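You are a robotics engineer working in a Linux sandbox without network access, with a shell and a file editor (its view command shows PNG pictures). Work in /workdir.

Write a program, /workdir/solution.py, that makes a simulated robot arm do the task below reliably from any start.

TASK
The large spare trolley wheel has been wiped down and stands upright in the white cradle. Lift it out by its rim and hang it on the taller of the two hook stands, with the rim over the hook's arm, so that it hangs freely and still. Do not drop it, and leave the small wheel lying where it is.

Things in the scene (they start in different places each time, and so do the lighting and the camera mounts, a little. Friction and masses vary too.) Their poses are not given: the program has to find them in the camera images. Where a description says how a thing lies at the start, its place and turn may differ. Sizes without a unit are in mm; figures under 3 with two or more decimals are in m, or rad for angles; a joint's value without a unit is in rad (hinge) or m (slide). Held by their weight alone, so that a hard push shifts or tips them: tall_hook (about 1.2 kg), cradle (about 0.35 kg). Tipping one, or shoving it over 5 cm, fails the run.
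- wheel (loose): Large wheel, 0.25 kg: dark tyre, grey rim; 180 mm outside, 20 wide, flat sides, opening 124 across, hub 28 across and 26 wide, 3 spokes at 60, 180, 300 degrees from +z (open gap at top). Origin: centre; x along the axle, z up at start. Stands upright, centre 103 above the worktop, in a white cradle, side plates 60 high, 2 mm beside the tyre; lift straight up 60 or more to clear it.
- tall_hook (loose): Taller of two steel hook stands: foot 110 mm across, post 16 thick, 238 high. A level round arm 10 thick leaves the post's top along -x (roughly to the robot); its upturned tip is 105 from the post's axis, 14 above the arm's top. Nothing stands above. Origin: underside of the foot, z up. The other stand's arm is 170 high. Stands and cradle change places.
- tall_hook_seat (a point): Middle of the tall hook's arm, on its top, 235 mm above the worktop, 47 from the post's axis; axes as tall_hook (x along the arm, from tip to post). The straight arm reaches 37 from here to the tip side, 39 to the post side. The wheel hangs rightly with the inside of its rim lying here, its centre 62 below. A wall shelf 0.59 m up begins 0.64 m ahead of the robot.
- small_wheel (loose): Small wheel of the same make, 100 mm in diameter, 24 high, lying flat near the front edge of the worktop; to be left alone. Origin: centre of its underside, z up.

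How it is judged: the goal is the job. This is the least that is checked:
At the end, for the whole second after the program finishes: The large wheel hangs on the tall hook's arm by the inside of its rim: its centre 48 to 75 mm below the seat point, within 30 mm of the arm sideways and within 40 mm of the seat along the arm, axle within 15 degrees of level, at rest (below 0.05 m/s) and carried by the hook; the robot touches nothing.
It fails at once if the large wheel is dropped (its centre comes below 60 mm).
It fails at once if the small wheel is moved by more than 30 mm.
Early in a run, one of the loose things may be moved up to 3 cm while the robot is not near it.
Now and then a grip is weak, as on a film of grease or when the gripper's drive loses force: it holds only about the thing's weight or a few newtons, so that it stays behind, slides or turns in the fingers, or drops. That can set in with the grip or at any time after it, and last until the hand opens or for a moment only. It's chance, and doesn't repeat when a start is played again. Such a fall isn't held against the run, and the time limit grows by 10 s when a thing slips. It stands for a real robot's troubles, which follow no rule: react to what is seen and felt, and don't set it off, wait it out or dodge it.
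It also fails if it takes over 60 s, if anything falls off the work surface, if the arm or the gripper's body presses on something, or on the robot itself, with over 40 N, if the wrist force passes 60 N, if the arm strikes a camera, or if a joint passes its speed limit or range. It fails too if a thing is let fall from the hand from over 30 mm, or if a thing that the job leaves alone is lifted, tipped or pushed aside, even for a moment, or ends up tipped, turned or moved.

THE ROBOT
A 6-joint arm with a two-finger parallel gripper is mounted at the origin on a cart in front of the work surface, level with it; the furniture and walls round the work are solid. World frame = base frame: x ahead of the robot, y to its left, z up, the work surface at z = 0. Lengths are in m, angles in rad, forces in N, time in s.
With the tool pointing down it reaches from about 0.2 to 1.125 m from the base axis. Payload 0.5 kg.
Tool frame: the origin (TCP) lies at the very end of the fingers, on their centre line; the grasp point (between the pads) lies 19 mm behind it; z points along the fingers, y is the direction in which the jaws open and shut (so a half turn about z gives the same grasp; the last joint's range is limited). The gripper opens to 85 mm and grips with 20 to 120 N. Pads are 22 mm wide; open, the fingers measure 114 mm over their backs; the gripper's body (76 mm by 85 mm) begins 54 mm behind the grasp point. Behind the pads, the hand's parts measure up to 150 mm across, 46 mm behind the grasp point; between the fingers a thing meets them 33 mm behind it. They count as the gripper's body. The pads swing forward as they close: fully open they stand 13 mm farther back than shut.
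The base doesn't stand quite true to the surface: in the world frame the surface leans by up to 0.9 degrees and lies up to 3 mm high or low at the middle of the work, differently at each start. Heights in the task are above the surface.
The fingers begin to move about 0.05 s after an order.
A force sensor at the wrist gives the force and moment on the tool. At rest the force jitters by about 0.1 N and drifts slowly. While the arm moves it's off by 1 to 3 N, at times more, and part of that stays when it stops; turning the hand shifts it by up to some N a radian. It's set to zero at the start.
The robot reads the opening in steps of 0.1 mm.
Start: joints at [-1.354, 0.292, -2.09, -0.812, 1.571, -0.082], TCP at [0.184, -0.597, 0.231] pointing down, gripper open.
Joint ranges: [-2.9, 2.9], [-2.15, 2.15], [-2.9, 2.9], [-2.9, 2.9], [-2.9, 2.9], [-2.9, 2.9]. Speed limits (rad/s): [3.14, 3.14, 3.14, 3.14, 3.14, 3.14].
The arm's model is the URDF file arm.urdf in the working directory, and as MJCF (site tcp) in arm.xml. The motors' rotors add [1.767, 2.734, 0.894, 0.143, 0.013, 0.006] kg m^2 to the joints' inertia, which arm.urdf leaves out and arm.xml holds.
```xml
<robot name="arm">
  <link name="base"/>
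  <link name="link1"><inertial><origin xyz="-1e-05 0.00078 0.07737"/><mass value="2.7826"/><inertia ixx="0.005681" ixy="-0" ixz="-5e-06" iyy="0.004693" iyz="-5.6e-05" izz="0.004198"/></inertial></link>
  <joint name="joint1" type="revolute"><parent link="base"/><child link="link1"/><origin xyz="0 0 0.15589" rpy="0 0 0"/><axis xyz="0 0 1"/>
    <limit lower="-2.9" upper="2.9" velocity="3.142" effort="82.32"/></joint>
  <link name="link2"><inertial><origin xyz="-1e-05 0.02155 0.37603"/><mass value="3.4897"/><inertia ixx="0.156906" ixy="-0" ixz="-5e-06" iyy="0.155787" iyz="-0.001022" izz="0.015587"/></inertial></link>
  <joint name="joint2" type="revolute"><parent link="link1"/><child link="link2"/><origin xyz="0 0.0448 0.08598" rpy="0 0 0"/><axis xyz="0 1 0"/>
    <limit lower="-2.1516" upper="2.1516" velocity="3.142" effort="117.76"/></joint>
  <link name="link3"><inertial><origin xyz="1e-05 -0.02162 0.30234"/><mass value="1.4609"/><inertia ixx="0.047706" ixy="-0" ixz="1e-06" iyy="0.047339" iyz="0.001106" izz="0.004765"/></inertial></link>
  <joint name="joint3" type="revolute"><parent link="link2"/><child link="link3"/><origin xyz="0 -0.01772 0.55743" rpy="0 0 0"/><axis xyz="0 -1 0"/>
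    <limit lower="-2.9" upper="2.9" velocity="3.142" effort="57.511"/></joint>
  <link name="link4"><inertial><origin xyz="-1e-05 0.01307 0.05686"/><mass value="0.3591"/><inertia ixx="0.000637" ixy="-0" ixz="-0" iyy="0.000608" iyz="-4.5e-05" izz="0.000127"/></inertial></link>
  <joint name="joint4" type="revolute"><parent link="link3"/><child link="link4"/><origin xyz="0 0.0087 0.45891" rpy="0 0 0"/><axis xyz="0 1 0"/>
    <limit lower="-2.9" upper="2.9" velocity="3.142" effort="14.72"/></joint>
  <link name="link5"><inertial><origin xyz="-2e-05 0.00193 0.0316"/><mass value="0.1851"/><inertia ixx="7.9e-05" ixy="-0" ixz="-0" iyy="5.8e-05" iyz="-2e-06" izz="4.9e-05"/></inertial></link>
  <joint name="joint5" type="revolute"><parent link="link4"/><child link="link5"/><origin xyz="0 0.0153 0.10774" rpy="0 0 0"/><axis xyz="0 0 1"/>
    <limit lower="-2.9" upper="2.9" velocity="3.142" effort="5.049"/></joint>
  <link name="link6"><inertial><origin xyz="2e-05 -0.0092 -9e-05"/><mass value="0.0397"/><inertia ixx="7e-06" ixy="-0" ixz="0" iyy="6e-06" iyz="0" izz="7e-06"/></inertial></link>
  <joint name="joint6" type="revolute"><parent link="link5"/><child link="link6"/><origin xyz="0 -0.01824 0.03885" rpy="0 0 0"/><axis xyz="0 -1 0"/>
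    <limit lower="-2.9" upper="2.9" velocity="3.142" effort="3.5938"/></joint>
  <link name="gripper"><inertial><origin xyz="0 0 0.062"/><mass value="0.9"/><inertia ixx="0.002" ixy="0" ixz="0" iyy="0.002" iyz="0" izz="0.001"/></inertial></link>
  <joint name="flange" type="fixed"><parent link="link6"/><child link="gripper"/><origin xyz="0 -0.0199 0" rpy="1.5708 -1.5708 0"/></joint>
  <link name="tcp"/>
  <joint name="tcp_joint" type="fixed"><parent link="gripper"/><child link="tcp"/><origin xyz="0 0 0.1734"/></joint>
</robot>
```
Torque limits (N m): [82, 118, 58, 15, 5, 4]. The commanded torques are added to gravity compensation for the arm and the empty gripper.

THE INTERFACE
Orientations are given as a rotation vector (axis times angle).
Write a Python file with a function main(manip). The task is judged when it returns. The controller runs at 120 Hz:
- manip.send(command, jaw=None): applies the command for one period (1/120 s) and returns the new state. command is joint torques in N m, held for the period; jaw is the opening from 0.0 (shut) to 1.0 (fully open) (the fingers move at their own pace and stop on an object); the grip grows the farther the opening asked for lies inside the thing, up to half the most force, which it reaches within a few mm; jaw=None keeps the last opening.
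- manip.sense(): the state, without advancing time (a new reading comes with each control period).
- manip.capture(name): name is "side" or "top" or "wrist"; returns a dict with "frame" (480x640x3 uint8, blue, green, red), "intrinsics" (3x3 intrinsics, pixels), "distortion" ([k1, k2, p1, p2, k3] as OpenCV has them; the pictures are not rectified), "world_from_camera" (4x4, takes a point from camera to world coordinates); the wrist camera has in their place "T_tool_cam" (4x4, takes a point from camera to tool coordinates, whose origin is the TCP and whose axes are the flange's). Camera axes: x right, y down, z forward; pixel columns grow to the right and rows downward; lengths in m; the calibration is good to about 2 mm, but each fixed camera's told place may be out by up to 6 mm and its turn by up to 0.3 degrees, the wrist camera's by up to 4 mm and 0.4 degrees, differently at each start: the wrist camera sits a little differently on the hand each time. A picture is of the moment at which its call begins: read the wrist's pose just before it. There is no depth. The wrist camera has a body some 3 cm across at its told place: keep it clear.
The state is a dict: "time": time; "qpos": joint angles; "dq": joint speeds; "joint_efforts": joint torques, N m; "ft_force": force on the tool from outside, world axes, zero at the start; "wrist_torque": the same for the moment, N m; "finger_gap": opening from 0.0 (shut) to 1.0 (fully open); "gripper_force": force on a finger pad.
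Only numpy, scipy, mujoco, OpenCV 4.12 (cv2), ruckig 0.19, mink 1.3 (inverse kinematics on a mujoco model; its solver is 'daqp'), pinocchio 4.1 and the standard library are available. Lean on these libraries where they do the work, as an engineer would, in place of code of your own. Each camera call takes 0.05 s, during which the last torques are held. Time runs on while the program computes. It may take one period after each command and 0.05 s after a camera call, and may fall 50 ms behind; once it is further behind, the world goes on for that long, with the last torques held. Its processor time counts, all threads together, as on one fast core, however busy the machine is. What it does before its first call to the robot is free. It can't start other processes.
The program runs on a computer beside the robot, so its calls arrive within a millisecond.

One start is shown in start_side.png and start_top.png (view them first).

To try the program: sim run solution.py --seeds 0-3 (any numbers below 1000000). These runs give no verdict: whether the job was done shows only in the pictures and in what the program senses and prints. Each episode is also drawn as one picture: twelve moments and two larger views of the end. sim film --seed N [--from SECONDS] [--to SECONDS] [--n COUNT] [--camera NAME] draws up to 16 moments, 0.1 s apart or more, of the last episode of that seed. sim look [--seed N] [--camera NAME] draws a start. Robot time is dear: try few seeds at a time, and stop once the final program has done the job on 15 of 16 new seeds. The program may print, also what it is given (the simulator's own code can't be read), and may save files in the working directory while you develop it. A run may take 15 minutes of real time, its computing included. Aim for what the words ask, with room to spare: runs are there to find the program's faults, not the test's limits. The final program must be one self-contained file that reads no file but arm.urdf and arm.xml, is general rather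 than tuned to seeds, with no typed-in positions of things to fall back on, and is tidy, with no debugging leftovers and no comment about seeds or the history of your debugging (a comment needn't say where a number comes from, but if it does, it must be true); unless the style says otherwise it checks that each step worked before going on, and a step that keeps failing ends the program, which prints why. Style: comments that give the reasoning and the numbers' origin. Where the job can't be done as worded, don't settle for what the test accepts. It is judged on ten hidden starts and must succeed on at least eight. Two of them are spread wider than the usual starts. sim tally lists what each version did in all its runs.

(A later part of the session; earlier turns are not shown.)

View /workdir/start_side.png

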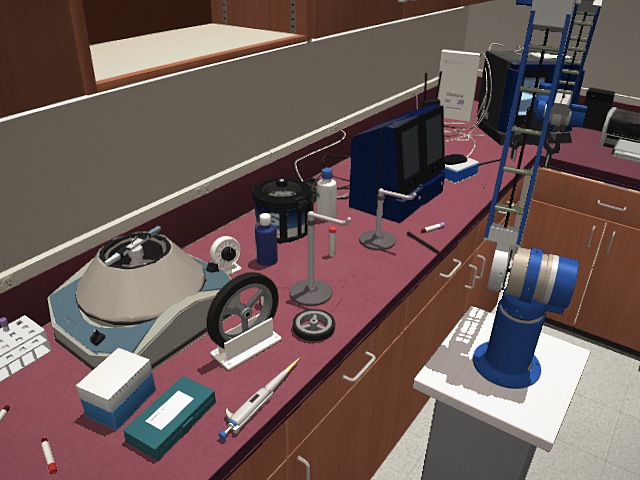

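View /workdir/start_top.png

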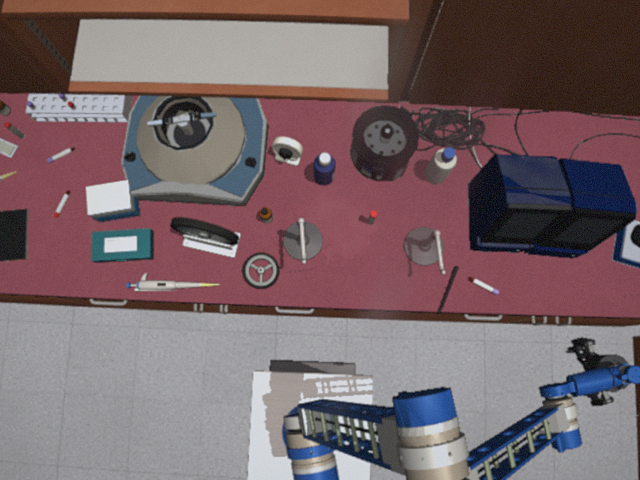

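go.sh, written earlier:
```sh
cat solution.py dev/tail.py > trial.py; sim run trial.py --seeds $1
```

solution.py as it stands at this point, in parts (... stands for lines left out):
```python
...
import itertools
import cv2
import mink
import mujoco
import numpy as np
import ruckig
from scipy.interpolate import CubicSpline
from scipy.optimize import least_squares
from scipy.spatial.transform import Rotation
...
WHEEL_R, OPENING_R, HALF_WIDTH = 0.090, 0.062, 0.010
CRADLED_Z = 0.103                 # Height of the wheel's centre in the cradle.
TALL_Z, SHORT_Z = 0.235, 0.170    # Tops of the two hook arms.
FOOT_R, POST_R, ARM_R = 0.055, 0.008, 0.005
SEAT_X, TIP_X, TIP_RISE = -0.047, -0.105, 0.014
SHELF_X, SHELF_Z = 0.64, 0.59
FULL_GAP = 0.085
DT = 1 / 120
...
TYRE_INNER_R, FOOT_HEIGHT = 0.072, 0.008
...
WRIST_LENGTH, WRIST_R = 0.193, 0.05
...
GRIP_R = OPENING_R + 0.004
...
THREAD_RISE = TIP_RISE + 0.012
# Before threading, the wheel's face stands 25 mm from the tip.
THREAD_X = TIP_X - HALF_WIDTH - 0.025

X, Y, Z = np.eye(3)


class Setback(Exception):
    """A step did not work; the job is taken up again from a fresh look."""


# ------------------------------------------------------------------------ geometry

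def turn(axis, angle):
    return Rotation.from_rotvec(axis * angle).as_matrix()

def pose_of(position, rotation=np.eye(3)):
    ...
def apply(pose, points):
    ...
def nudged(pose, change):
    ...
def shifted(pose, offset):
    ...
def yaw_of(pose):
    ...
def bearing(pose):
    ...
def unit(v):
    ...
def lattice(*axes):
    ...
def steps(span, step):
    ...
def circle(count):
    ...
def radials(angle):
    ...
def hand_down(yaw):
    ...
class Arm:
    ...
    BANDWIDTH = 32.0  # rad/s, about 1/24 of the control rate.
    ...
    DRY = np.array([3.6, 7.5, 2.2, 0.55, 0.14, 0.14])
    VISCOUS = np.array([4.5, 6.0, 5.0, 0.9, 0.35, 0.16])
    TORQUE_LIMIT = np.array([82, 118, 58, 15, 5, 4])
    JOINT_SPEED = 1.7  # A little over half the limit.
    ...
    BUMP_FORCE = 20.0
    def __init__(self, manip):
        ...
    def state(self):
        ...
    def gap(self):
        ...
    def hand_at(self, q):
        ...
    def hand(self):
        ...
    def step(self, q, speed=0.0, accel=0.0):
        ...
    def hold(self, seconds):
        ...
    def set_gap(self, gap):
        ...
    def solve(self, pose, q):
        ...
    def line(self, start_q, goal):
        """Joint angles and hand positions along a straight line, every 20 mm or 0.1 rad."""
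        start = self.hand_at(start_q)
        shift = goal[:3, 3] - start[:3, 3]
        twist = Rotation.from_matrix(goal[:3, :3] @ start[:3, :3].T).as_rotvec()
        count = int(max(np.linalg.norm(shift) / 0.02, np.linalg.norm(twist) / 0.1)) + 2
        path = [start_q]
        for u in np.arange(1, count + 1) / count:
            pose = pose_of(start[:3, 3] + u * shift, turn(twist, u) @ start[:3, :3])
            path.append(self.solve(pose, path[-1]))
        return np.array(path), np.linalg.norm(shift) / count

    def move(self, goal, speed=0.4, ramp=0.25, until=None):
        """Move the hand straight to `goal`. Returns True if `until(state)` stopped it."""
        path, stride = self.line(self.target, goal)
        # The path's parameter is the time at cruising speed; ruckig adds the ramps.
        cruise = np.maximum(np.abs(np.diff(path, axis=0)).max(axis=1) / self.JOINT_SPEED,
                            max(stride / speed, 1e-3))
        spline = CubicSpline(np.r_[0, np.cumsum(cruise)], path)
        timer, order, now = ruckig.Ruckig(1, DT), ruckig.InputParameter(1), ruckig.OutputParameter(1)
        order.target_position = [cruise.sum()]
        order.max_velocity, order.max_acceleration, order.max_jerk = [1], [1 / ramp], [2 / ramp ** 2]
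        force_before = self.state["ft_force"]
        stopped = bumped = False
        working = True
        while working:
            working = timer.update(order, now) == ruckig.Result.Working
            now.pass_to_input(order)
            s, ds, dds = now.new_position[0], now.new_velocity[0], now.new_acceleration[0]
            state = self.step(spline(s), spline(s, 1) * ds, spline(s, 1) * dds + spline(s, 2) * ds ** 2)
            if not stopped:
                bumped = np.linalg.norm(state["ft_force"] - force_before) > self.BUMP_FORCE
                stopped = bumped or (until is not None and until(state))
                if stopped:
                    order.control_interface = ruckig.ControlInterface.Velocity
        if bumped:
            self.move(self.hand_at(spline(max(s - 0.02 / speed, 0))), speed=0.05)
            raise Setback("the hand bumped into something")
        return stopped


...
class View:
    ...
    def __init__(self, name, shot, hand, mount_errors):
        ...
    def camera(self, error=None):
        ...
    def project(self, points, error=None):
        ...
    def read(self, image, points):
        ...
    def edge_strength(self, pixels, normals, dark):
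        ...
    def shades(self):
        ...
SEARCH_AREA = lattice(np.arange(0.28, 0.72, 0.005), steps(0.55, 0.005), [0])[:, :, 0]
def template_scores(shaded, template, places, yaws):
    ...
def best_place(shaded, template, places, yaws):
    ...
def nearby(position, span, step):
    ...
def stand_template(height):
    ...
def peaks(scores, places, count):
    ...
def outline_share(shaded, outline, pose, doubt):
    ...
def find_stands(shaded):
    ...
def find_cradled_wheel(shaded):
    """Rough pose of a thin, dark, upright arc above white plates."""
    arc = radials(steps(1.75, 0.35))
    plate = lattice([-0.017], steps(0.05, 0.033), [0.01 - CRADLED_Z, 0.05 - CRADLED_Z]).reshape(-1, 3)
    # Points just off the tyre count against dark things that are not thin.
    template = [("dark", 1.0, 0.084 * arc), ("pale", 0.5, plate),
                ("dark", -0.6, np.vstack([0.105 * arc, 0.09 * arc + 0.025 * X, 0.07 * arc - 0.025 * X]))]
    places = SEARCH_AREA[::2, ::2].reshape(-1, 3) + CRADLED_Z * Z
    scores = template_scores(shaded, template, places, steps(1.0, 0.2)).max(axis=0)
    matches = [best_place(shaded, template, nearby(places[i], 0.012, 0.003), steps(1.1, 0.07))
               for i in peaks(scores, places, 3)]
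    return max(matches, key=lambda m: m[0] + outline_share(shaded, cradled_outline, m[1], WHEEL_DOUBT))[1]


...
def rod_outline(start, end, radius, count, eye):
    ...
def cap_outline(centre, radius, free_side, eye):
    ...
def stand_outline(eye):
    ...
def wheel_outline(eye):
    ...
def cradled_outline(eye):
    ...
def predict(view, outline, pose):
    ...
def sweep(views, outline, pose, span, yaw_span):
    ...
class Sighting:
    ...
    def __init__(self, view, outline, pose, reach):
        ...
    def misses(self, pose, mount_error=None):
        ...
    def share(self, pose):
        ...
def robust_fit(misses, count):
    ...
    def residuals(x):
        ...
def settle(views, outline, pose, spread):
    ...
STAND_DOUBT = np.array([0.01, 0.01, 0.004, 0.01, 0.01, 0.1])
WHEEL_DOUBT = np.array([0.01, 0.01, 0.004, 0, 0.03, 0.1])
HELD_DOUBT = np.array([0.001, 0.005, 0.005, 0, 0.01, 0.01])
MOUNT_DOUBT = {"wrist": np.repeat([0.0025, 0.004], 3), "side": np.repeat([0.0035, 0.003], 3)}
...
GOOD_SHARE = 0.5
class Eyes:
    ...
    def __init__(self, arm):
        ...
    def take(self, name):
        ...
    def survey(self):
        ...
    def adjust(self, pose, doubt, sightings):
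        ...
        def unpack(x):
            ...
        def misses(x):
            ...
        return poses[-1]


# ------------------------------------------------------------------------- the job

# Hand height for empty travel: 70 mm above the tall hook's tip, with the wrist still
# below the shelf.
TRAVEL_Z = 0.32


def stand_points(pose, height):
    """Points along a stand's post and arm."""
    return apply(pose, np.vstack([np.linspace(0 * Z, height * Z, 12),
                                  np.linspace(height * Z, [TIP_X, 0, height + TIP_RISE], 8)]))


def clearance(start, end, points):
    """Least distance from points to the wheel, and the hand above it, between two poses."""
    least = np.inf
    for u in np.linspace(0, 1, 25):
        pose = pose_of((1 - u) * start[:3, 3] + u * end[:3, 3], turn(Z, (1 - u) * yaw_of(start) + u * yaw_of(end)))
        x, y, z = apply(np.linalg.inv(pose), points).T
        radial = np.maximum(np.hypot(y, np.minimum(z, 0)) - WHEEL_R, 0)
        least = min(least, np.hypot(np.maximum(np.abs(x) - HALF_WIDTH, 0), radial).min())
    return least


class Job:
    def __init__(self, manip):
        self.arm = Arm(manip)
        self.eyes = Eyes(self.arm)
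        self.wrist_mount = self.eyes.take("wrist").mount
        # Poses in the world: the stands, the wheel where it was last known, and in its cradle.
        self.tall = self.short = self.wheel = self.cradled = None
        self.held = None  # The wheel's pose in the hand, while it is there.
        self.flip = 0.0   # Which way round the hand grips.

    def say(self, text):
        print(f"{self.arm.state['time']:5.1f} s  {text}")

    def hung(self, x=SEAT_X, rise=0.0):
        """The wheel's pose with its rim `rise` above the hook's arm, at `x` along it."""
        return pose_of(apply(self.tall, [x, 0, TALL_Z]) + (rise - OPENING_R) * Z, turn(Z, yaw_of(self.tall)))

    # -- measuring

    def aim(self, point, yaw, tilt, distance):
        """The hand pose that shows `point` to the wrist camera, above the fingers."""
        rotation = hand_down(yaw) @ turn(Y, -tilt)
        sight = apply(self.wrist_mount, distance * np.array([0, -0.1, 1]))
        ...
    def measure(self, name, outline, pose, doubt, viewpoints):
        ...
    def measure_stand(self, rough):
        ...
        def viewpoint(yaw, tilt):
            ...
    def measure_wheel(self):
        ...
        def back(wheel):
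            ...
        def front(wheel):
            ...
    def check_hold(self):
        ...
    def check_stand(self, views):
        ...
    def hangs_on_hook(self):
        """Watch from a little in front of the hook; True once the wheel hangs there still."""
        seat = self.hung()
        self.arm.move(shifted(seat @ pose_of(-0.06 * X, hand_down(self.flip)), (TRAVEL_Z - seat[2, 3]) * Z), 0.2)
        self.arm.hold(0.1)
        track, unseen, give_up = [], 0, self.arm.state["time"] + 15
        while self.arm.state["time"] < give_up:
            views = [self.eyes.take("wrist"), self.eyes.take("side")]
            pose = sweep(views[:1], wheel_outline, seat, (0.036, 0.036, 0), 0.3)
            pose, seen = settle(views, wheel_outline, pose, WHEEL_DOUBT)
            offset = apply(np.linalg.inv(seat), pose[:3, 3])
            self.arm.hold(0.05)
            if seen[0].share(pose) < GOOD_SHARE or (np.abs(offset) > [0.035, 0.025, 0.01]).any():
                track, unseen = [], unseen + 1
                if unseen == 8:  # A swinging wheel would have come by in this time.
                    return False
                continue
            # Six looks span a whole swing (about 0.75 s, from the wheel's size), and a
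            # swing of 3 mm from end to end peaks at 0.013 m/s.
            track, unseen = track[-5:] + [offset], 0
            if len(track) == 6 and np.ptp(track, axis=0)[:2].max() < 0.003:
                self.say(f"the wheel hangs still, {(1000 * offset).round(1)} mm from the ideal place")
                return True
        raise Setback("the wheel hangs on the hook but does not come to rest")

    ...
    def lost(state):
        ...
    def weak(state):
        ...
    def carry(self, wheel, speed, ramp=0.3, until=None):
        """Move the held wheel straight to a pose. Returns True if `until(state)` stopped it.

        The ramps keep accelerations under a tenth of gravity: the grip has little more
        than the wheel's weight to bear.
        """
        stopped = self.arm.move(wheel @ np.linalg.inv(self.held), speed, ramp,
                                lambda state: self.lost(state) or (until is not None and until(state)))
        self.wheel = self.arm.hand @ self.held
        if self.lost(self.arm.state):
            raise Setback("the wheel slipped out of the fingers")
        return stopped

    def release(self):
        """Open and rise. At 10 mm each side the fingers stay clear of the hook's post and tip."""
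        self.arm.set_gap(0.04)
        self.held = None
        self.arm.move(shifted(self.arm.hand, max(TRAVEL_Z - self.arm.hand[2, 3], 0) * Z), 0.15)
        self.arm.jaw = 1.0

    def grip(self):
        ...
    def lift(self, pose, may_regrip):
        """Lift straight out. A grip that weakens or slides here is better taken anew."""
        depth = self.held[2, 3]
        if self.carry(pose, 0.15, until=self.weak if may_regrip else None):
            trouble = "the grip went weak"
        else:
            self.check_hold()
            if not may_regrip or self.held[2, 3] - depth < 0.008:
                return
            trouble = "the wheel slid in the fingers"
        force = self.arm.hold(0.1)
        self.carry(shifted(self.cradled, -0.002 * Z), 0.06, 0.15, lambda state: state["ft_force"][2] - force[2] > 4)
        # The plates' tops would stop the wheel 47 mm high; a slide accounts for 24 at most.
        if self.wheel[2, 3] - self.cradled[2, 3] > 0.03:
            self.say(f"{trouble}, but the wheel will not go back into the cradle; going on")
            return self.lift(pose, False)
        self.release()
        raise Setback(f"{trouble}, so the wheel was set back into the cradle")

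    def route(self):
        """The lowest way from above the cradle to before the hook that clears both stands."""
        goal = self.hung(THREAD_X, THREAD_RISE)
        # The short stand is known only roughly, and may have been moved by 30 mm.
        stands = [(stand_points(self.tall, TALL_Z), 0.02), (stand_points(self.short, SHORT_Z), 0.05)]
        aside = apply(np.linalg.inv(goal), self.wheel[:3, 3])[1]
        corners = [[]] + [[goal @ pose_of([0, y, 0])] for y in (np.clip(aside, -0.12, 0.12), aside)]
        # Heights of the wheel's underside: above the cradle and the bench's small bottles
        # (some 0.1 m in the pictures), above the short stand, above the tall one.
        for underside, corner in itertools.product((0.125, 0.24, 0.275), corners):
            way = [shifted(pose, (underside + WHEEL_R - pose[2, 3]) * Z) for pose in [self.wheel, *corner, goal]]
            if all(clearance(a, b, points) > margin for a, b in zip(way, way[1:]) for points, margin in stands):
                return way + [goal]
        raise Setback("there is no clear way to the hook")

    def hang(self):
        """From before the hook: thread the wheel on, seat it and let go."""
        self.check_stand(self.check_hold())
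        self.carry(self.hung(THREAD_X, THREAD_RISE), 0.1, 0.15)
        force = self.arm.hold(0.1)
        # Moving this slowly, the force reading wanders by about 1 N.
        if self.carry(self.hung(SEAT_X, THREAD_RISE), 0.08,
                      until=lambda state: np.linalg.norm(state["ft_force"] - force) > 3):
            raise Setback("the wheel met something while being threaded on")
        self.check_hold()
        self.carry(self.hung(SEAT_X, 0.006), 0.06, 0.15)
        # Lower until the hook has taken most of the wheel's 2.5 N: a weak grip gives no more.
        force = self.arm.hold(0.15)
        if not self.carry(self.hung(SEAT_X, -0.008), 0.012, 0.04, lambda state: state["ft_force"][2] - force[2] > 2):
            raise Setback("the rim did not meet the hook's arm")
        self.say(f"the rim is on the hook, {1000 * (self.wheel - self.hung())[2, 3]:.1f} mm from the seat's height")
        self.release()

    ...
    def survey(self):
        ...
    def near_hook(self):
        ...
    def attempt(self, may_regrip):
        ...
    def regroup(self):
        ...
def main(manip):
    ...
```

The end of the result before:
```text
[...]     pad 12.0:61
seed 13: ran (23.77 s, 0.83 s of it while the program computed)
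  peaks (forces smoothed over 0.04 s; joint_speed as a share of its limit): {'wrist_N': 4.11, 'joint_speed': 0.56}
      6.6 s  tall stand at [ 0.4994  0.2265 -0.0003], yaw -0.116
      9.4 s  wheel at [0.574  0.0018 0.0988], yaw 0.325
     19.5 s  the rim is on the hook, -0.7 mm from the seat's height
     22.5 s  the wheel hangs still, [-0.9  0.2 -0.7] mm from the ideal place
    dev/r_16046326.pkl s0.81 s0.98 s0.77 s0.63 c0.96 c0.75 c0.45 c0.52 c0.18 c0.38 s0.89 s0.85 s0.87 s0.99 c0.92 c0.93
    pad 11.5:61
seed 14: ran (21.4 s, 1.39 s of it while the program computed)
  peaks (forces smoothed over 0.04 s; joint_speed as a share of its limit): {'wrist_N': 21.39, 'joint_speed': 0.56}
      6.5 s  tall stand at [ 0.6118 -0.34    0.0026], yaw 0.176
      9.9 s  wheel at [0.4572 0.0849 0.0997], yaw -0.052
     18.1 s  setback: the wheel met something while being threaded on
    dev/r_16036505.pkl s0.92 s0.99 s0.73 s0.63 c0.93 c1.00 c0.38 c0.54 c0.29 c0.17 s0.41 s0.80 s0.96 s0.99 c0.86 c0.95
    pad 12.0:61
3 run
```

```bash
cd /workdir; python - <<'E'
import pickle,numpy as np,cv2
np.set_printoptions(precision=3,suppress=True,linewidth=200)
log,sh,_=pickle.load(open('dev/r_16036505.pkl','rb'))
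k=(log[:,0]>17.6)&(log[:,0]<18.4);print(log[k][::3][:,[0,13,14,15,16,17,18,19,20,21]])
E
sim film --seed 14 --from 16.5 --to 18.5 --n 4 --camera wrist; ls -t pics | head -3; cp pics/$(ls -t pics | head -1) m.png; cp $(ls -t pics/film_*_14.png | sed -n 2p) m2.png
```

View /workdir/m.png

```text
[[ 17.608  -4.636   1.568  -0.021   0.323   1.353  -0.259   0.221  60.205   0.   ]
 [ 17.633  -5.619   1.897   0.616   0.447   1.653  -0.305   0.221  60.397   0.   ]
 [ 17.658  -6.421   2.498   1.062   0.592   1.973  -0.376   0.221  60.785   0.   ]
 [ 17.683  -7.557   3.696   2.325   0.725   2.352  -0.446   0.221  61.396   0.   ]
 [ 17.708  -8.963   4.225   2.641   0.862   2.73   -0.522   0.221  62.206   0.   ]
 [ 17.733 -10.057   5.08    2.781   1.011   3.128  -0.618   0.221  63.21    0.   ]
 [ 17.758 -11.314   5.435   3.43    1.134   3.526  -0.715   0.221  64.474   0.   ]
 [ 17.783 -12.62    6.172   4.681   1.309   3.941  -0.794   0.221  66.148   0.   ]
 [ 17.808 -14.162   6.758   5.797   1.45    4.321  -0.883   0.221  67.9     0.   ]
 [ 17.833 -15.166   6.82    6.329   1.549   4.658  -0.955   0.221  69.56    0.   ]
 [ 17.858 -16.26    7.522   6.947   1.675   5.042  -1.061   0.221  71.547   0.   ]
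 [ 17.883 -17.37    7.659   7.141   1.747   5.355  -1.139   0.221  73.164   0.   ]
 [ 17.908 -18.32    8.3     8.118   1.846   5.662  -1.213   0.221  75.17    0.   ]
 [ 17.933 -18.914   8.48    8.228   1.914   5.964  -1.284   0.221  76.954   0.   ]
 [ 17.958 -19.251   7.616   6.172   1.764   5.625  -1.205   0.221  77.497   0.   ]
 [ 17.983  -8.784   1.244  -2.624   0.42    3.095  -0.736   0.221  77.163   0.   ]
 [ 18.008 -10.684   1.322  -2.638   0.436   3.408  -0.765   0.221  78.968   0.   ]
 [ 18.033 -10.985   1.149  -2.828   0.458   3.596  -0.81    0.221  80.395   0.   ]
 [ 18.058 -12.034   1.22   -2.031   0.457   3.821  -0.872   0.221  81.405   0.   ]
 [ 18.083 -12.273   1.882  -1.777   0.524   3.908  -0.904   0.221  82.282   0.   ]
 [ 18.108 -12.605   1.908  -1.47    0.529   4.019  -0.937   0.221  82.778   0.   ]
 [ 18.133 -12.956   2.108  -1.246   0.553   4.064  -0.962   0.221  83.171   0.   ]
 [ 18.158 -13.196   2.1    -1.161   0.57    4.114  -0.995   0.221  83.449   0.   ]
 [ 18.183 -13.458   2.159  -0.999   0.593   4.157  -1.02    0.221  83.735   0.   ]
 [ 18.208 -13.716   2.326  -1.256   0.573   4.206  -1.022   0.221  83.845   0.   ]
 [ 18.233 -13.476   1.858  -1.954   0.555   4.194  -1.027   0.221  83.944   0.   ]
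 [ 18.258 -13.93    1.114  -2.974   0.421   4.224  -1.042   0.221  83.959   0.   ]
 [ 18.283 -13.747   0.831  -3.797   0.366   4.229  -1.04    0.221  84.112   0.   ]
 [ 18.308 -13.802   0.333  -4.416   0.262   4.23   -1.041   0.221  84.142   0.   ]
 [ 18.333 -13.862  -0.033  -5.031   0.201   4.214  -1.033   0.221  84.201   0.   ]
 [ 18.358 -13.617  -0.061  -5.392   0.223   4.177  -1.026   0.221  84.098   0.   ]
 [ 18.383 -13.543  -0.183  -5.777   0.211   4.158  -1.054   0.221  84.06    0.   ]]
picture: /workdir/pics/part_0_14.png
part_0_14.png
film_35_14.png
film_35_13.png
```

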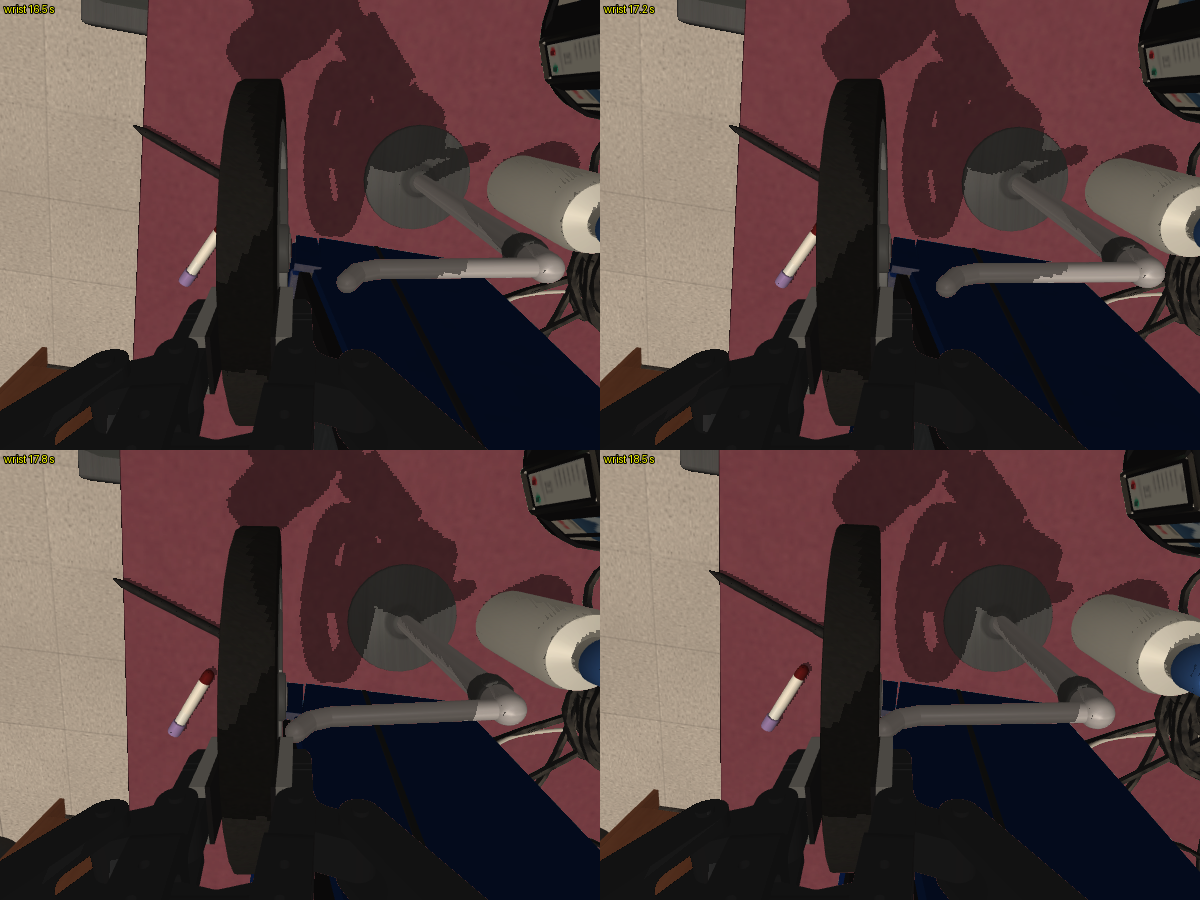

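```bash
cd /workdir; python - <<'E'
s=open('solution.py').read()
def rep(a,b):
    global s
    assert s.count(a)==1,a
    s=s.replace(a,b)
rep('''                    order.control_interface = ruckig.ControlInterface.Velocity
''','''                    # Brake at 2 m/s^2: from a careful speed that takes about 2 mm.
                    brake = max(2 / speed, 1 / ramp)
                    order.control_interface = ruckig.ControlInterface.Velocity
                    order.max_acceleration, order.max_jerk = [brake], [brake / 0.02]
''')
rep('''    """A step did not work; the job is taken up again from a fresh look."""
''','''    """A step did not work; the job is taken up again from where it stands."""


class Hopeless(Exception):
    """The job cannot be finished, and trying again would not help."""
''')
rep('''        self.flip = 0.0   # Which way round the hand grips.
''','''        self.flip = 0.0   # Which way round the hand grips.
        self.aside = 0.0  # How far to the hook's left the wheel is threaded on.
        self.undersides = CARRY_HEIGHTS
        self.home = self.arm.hand  # Out of the fixed cameras' way.
''')
rep('''TRAVEL_Z = 0.32
''','''TRAVEL_Z = 0.32
# Heights for the carried wheel's underside: above the cradle and the bench's small
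# bottles (some 0.1 m in the pictures), above the short stand, above the tall one.
CARRY_HEIGHTS = (0.125, 0.24, 0.275)
ATTEMPTS = 5
''')
rep('''        # Heights of the wheel's underside: above the cradle and the bench's small bottles
        # (some 0.1 m in the pictures), above the short stand, above the tall one.
        for underside, corner in itertools.product((0.125, 0.24, 0.275), corners):''','''        for underside, corner in itertools.product(self.undersides, corners):''')
rep('''        raise Setback("there is no clear way to the hook")''','''        raise Hopeless("there is no clear way to the hook")''')
rep('''        raise Setback("the wheel hangs on the hook but does not come to rest")''','''        raise Hopeless("the wheel hangs on the hook but does not come to rest")''')
a=s.index("    def hung(self");b=s.index("    # -- measuring")
s=s[:a]+'''    def hung(self, x=SEAT_X, rise=0.0, aside=0.0):
        """The wheel's pose with its rim `rise` above the hook's arm, at `x` along it.

        Set `aside`, the wheel is also rolled, so that the spoke stays out of the arm's way.
        """
        drop = ARM_R + np.sqrt((OPENING_R - ARM_R) ** 2 - aside ** 2)
        return pose_of(apply(self.tall, [x, aside, TALL_Z]) + (rise - drop) * Z,
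                       turn(Z, yaw_of(self.tall)) @ turn(X, 0.7 * aside / (OPENING_R - ARM_R)))

    def by_hook(self):
        """The wheel's last known place in the stand's frame."""
        return apply(np.linalg.inv(self.tall), self.wheel[:3, 3])

    def near_hook(self):
        x, y, z = self.by_hook()
        return THREAD_X - 0.05 < x < 0 and abs(y) < 0.05 and CRADLED_Z + 0.04 < z < TALL_Z

'''+s[b:]
rep('''        self.arm.set_gap(0.04)
''','''        self.arm.set_gap(max(self.arm.gap, 0.04))
''')
rep('''        """Move the held wheel straight''','''        """Move the held wheel straight''')
rep('''        stopped = self.arm.move(wheel @ np.linalg.inv(self.held), speed, ramp,
                                lambda state: self.lost(state) or (until is not None and until(state)))
        self.wheel = self.arm.hand @ self.held
''','''        try:
            stopped = self.arm.move(wheel @ np.linalg.inv(self.held), speed, ramp,
                                    lambda state: self.lost(state) or (until is not None and until(state)))
        finally:
            self.wheel = self.arm.hand @ self.held
''')
rep('''    def release(self):''','''    def feel(self, wheel, speed, limit):
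        """Carry the wheel to a pose. Returns True if a force over `limit` stopped it."""
        force = self.arm.hold(0.1)
        return self.carry(wheel, speed, 0.04 + 2.5 * speed,
                          lambda state: np.linalg.norm(state["ft_force"] - force) > limit)

    def release(self):''')
rep('''        force = self.arm.hold(0.1)
        self.carry(shifted(self.cradled, -0.002 * Z), 0.06, 0.15, lambda state: state["ft_force"][2] - force[2] > 4)
''','''        self.feel(self.cradled, 0.05, 4)
''')
rep('''            return self.lift(pose, False)
        self.release()
        raise Setback(f"{trouble}, so the wheel was set back into the cradle")
''','''            return self.lift(pose, False)
        self.say(f"{trouble}, so the wheel is set back into the cradle and gripped anew")
        self.release()
''')
rep('''        """Lift straight out. A grip that weakens or slides here is better taken anew."""''','''        """Lift straight out. If the grip weakens or slides here, set the wheel back instead."""''')
a=s.index("    def hang(self)")
s=s[:a]+'''    def thread(self):
        """From before the hook, pass the gap between the spokes over its tip."""
        self.check_stand(self.check_hold())
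        while True:
            start = self.hung(THREAD_X, THREAD_RISE, self.aside)
            self.carry(start, 0.1, 0.15)
            before = self.arm.state
            # Moving this slowly, the force reading wanders by about 1 N.
            if not self.feel(self.hung(SEAT_X, THREAD_RISE, self.aside), 0.07, 3):
                return
            # The moment about the upright tells how far to the left the wheel was touched.
            after = self.arm.state
            push = (before["ft_force"] - after["ft_force"]) @ self.tall[:3, 0]
            lever = (after["wrist_torque"] - before["wrist_torque"])[2] / max(push, 1)
            if abs(lever) < 0.04:
                raise Setback("the wheel met the hook while being threaded on")
            self.carry(start, 0.1, 0.15)
            # Beyond 30 mm the gap between rim and spoke is too low for the tip.
            self.aside -= 0.015 * np.sign(lever)
            if abs(self.aside) > 0.031:
                raise Hopeless("something beside the stand leaves no room for the wheel")
            self.say(f"the tyre met something beside the stand; trying {1000 * self.aside:.0f} mm to the left")

    def seat(self):
        """Lower the threaded wheel onto the arm and let go."""
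        self.check_hold()
        aside = 0.0
        if not self.aside:
            self.carry(self.hung(SEAT_X, 0.006), 0.06, 0.15)
        elif self.feel(self.hung(SEAT_X, 0.006), 0.015, 2):
            aside = self.by_hook()[1] + 0.002 * np.sign(self.aside)
            self.say("the stand is too near its neighbour: the wheel will lean on that, NOT hang freely")
            self.carry(self.hung(SEAT_X, 0.006, aside), 0.03, 0.15)
        # Lower until the hook has taken most of the wheel's 2.5 N: a weak grip gives no more.
        if not self.feel(self.hung(SEAT_X, -0.008, aside), 0.012, 2):
            raise Setback("the rim did not meet the hook's arm")
        above = (self.wheel - self.hung(aside=aside))[2, 3]
        self.say(f"the rim is on the hook, {1000 * above:.1f} mm from where it was expected")
        self.release()

    # -- the whole

    def survey(self):
        """Find the things with the fixed cameras, then measure the tall stand."""
        # The way between home and the work passes in front of the bench's apparatus.
        gateway = pose_of([0.28, self.home[1, 3] / 2, TRAVEL_Z + 0.02], self.home[:3, :3])
        if np.linalg.norm((self.arm.hand - self.home)[:3, 3]) > 0.05:
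            # Half the turn first, so that the last joint unwinds the way it came.
            self.arm.move(pose_of([0.35, 0, TRAVEL_Z + 0.02], hand_down(-np.pi / 2)), 0.5)
            self.arm.move(gateway, 0.5)
            self.arm.move(self.home, 0.5)
        shaded = self.eyes.survey()
        tall, self.short = find_stands(shaded)
        wheel = find_cradled_wheel(shaded)
        if wheel is None:
            raise Hopeless("the wheel is not seen standing; if it lies flat, this grip cannot take it")
        self.arm.move(gateway, 0.5)
        self.measure_stand(tall)
        self.wheel = wheel

    def attempt(self, may_regrip):
        """Take the job on from wherever it stands to its end, or raise a Setback."""
        if self.wheel is None:
            self.survey()
        if not self.near_hook():
            while self.held is None:
                self.measure_wheel()
                above_cradle = self.route()[0]
                self.grip()
                self.lift(above_cradle, may_regrip)
                may_regrip = False
            for pose in self.route():
                self.carry(pose, 0.25)
        if self.held is not None:
            self.thread()
            self.seat()
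        if not self.hangs_on_hook():
            raise Setback("the wheel is not on the hook")

    def regroup(self):
        """After a setback, get to where `attempt` can begin again."""
        if self.held is None:
            self.release()
            self.wheel = None
        elif self.lost(self.arm.state):
            # The wheel may have stayed in the cradle or dropped onto the hook; else it is sought.
            self.release()
            if np.linalg.norm((self.wheel - self.cradled)[:2, 3]) < 0.02:
                self.wheel = self.cradled
            elif not self.near_hook():
                self.wheel = None
        elif self.near_hook():
            for x in (self.by_hook()[0], THREAD_X):
                self.carry(self.hung(x, THREAD_RISE, self.aside), 0.06)
        else:
            self.undersides = CARRY_HEIGHTS[1:]  # Over whatever was in the way.

    def run(self):
        for count in range(ATTEMPTS):
            try:
                if count:
                    self.regroup()
                return self.attempt(may_regrip=count < 2)
            except Setback as setback:
                self.say(f"setback: {setback}")
        raise Hopeless(f"{ATTEMPTS} attempts have failed")


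def main(manip):
    job = Job(manip)
    try:
        job.run()
    except Hopeless as reason:
        job.say(f"giving up: {reason}")
'''
rep('''    return max(matches, key=lambda m: m[0] + outline_share(shaded, cradled_outline, m[1], WHEEL_DOUBT))[1]
''','''    share, pose = max(((outline_share(shaded, cradled_outline, pose, WHEEL_DOUBT), pose) for _, pose in matches),
                      key=lambda match: match[0])
    # In sample pictures the wheel reached over 0.8, and the best other thing 0.63.
    return pose if share > 0.68 else None
''')
rep('''thin, dark, upright arc above white plates."""''','''thin, dark, upright arc above white plates, or None if there is none."""''')
rep('''        shift = goal[:3, 3] - start[:3, 3]
''','''        shift = goal[:3, 3] - start[:3, 3]
''')
open('solution.py','w').write(s)
s=open('dev/tail.py').read()
s=s.replace("fits[:16]","fits[10:26]")
open('dev/tail.py','w').write(s)
E
sh dev/go.sh 14,19,24,29 2>&1| grep -v "printed"
```

```text
seed 14: ran (26.65 s, 1.74 s of it while the program computed)
  peaks (forces smoothed over 0.04 s; joint_speed as a share of its limit): {'wrist_N': 5.24, 'joint_speed': 0.56}
      6.5 s  tall stand at [ 0.6118 -0.34    0.0026], yaw 0.176
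      9.8 s  wheel at [0.4572 0.0849 0.0996], yaw -0.052
     17.7 s  setback: the wheel met the hook while being threaded on
     19.6 s  setback: the wheel met the hook while being threaded on
     21.5 s  setback: the wheel met the hook while being threaded on
     23.5 s  setback: the wheel met the hook while being threaded on
     25.4 s  setback: the wheel met the hook while being threaded on
     25.4 s  giving up: 5 attempts have failed
    dev/r_16211418.pkl s0.33 s0.79 s0.95 s0.99 c0.87 c0.95 c0.94 w0.76/0.89 w0.80/0.47 s0.90/0.96 w0.76/0.49 s0.89/0.97 w0.80/0.40 s0.89/0.96 w0.78/0.47 s0.91/0.96
    pad 11.9:61
seed 19: ran (26.73 s, 1.46 s of it while the program computed)
  peaks (forces smoothed over 0.04 s; joint_speed as a share of its limit): {'wrist_N': 4.26, 'joint_speed': 0.56}
      6.3 s  the pictures of the tall stand disagree, as when it is moved; measuring again
      9.5 s  tall stand at [ 0.5858 -0.2423  0.0007], yaw -0.222
     12.3 s  wheel at [0.5938 0.0175 0.1009], yaw -0.335
     18.9 s  the hook is 2 mm from where it was
     22.4 s  the rim is on the hook, -1.4 mm from where it was expected
     25.4 s  the wheel hangs still, [ 0.5 -0.2 -2. ] mm from the ideal place
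    dev/r_16219964.pkl s0.89 s0.84 s0.89 s0.98 s0.86 s0.83 s0.92 s0.98 c0.95 c0.91 c0.82 w0.87/0.78 w0.85/0.53 s0.95/0.92 w0.78/0.64 w0.89/0.64
    pad 14.4:61
seed 24: ran (23.81 s, 1.32 s of it while the program computed)
  peaks (forces smoothed over 0.04 s; joint_speed as a share of its limit): {'wrist_N': 6.49, 'joint_speed': 0.56}
      6.5 s  tall stand at [ 0.576  -0.0375 -0.0009], yaw 0.008
      9.7 s  wheel at [0.4608 0.2148 0.1009], yaw 0.135
     19.5 s  the rim is on the hook, 0.2 mm from where it was expected
     22.5 s  the wheel hangs still, [ 0.5  1.1 -1.1] mm from the ideal place
    dev/r_16220876.pkl s0.90 s0.78 s0.86 s0.88 c0.92 c0.87 c0.86 w0.84/0.77 w0.74/0.78 s0.95/0.88 w0.75/0.68 w0.86/0.79 w0.86/0.75 w0.83/0.78 w0.85/0.78 w0.87/0.78
    pad 11.8:61
seed 29: ran (36.42 s, 1.55 s of it while the program computed)
  peaks (forces smoothed over 0.04 s; joint_speed as a share of its limit): {'wrist_N': 9.33, 'joint_speed': 0.56}
      6.6 s  the pictures of the tall stand disagree, as when it is moved; measuring again
      9.7 s  tall stand at [ 0.5096  0.0795 -0.0012], yaw -0.116
     12.3 s  wheel at [0.437  0.2177 0.0976], yaw -0.073
     17.8 s  the grip went weak, so the wheel is set back into the cradle and gripped anew
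     22.5 s  wheel at [0.4378 0.2179 0.0974], yaw -0.067
     32.1 s  the rim is on the hook, -1.5 mm from where it was expected
     35.1 s  the wheel hangs still, [ 0.1 -0.9 -1.8] mm from the ideal place
    dev/r_16235323.pkl s0.91 s0.90 s0.92 s0.74 s0.93 s0.81 s0.92 s0.71 c0.93 c0.96 c0.99 c0.95 c0.96 c0.97 w0.80/0.81 w0.87/0.87
    pad 14.4:61 15.4:24 15.5:64 24.3:0 24.6:61
seed 14 drawn, picture: /workdir/pics/film_39_14.png
seed 19 drawn, picture: /workdir/pics/film_39_19.png
seed 24 drawn, picture: /workdir/pics/film_39_24.png
seed 29 drawn, picture: /workdir/pics/film_39_29.png
4 run
```

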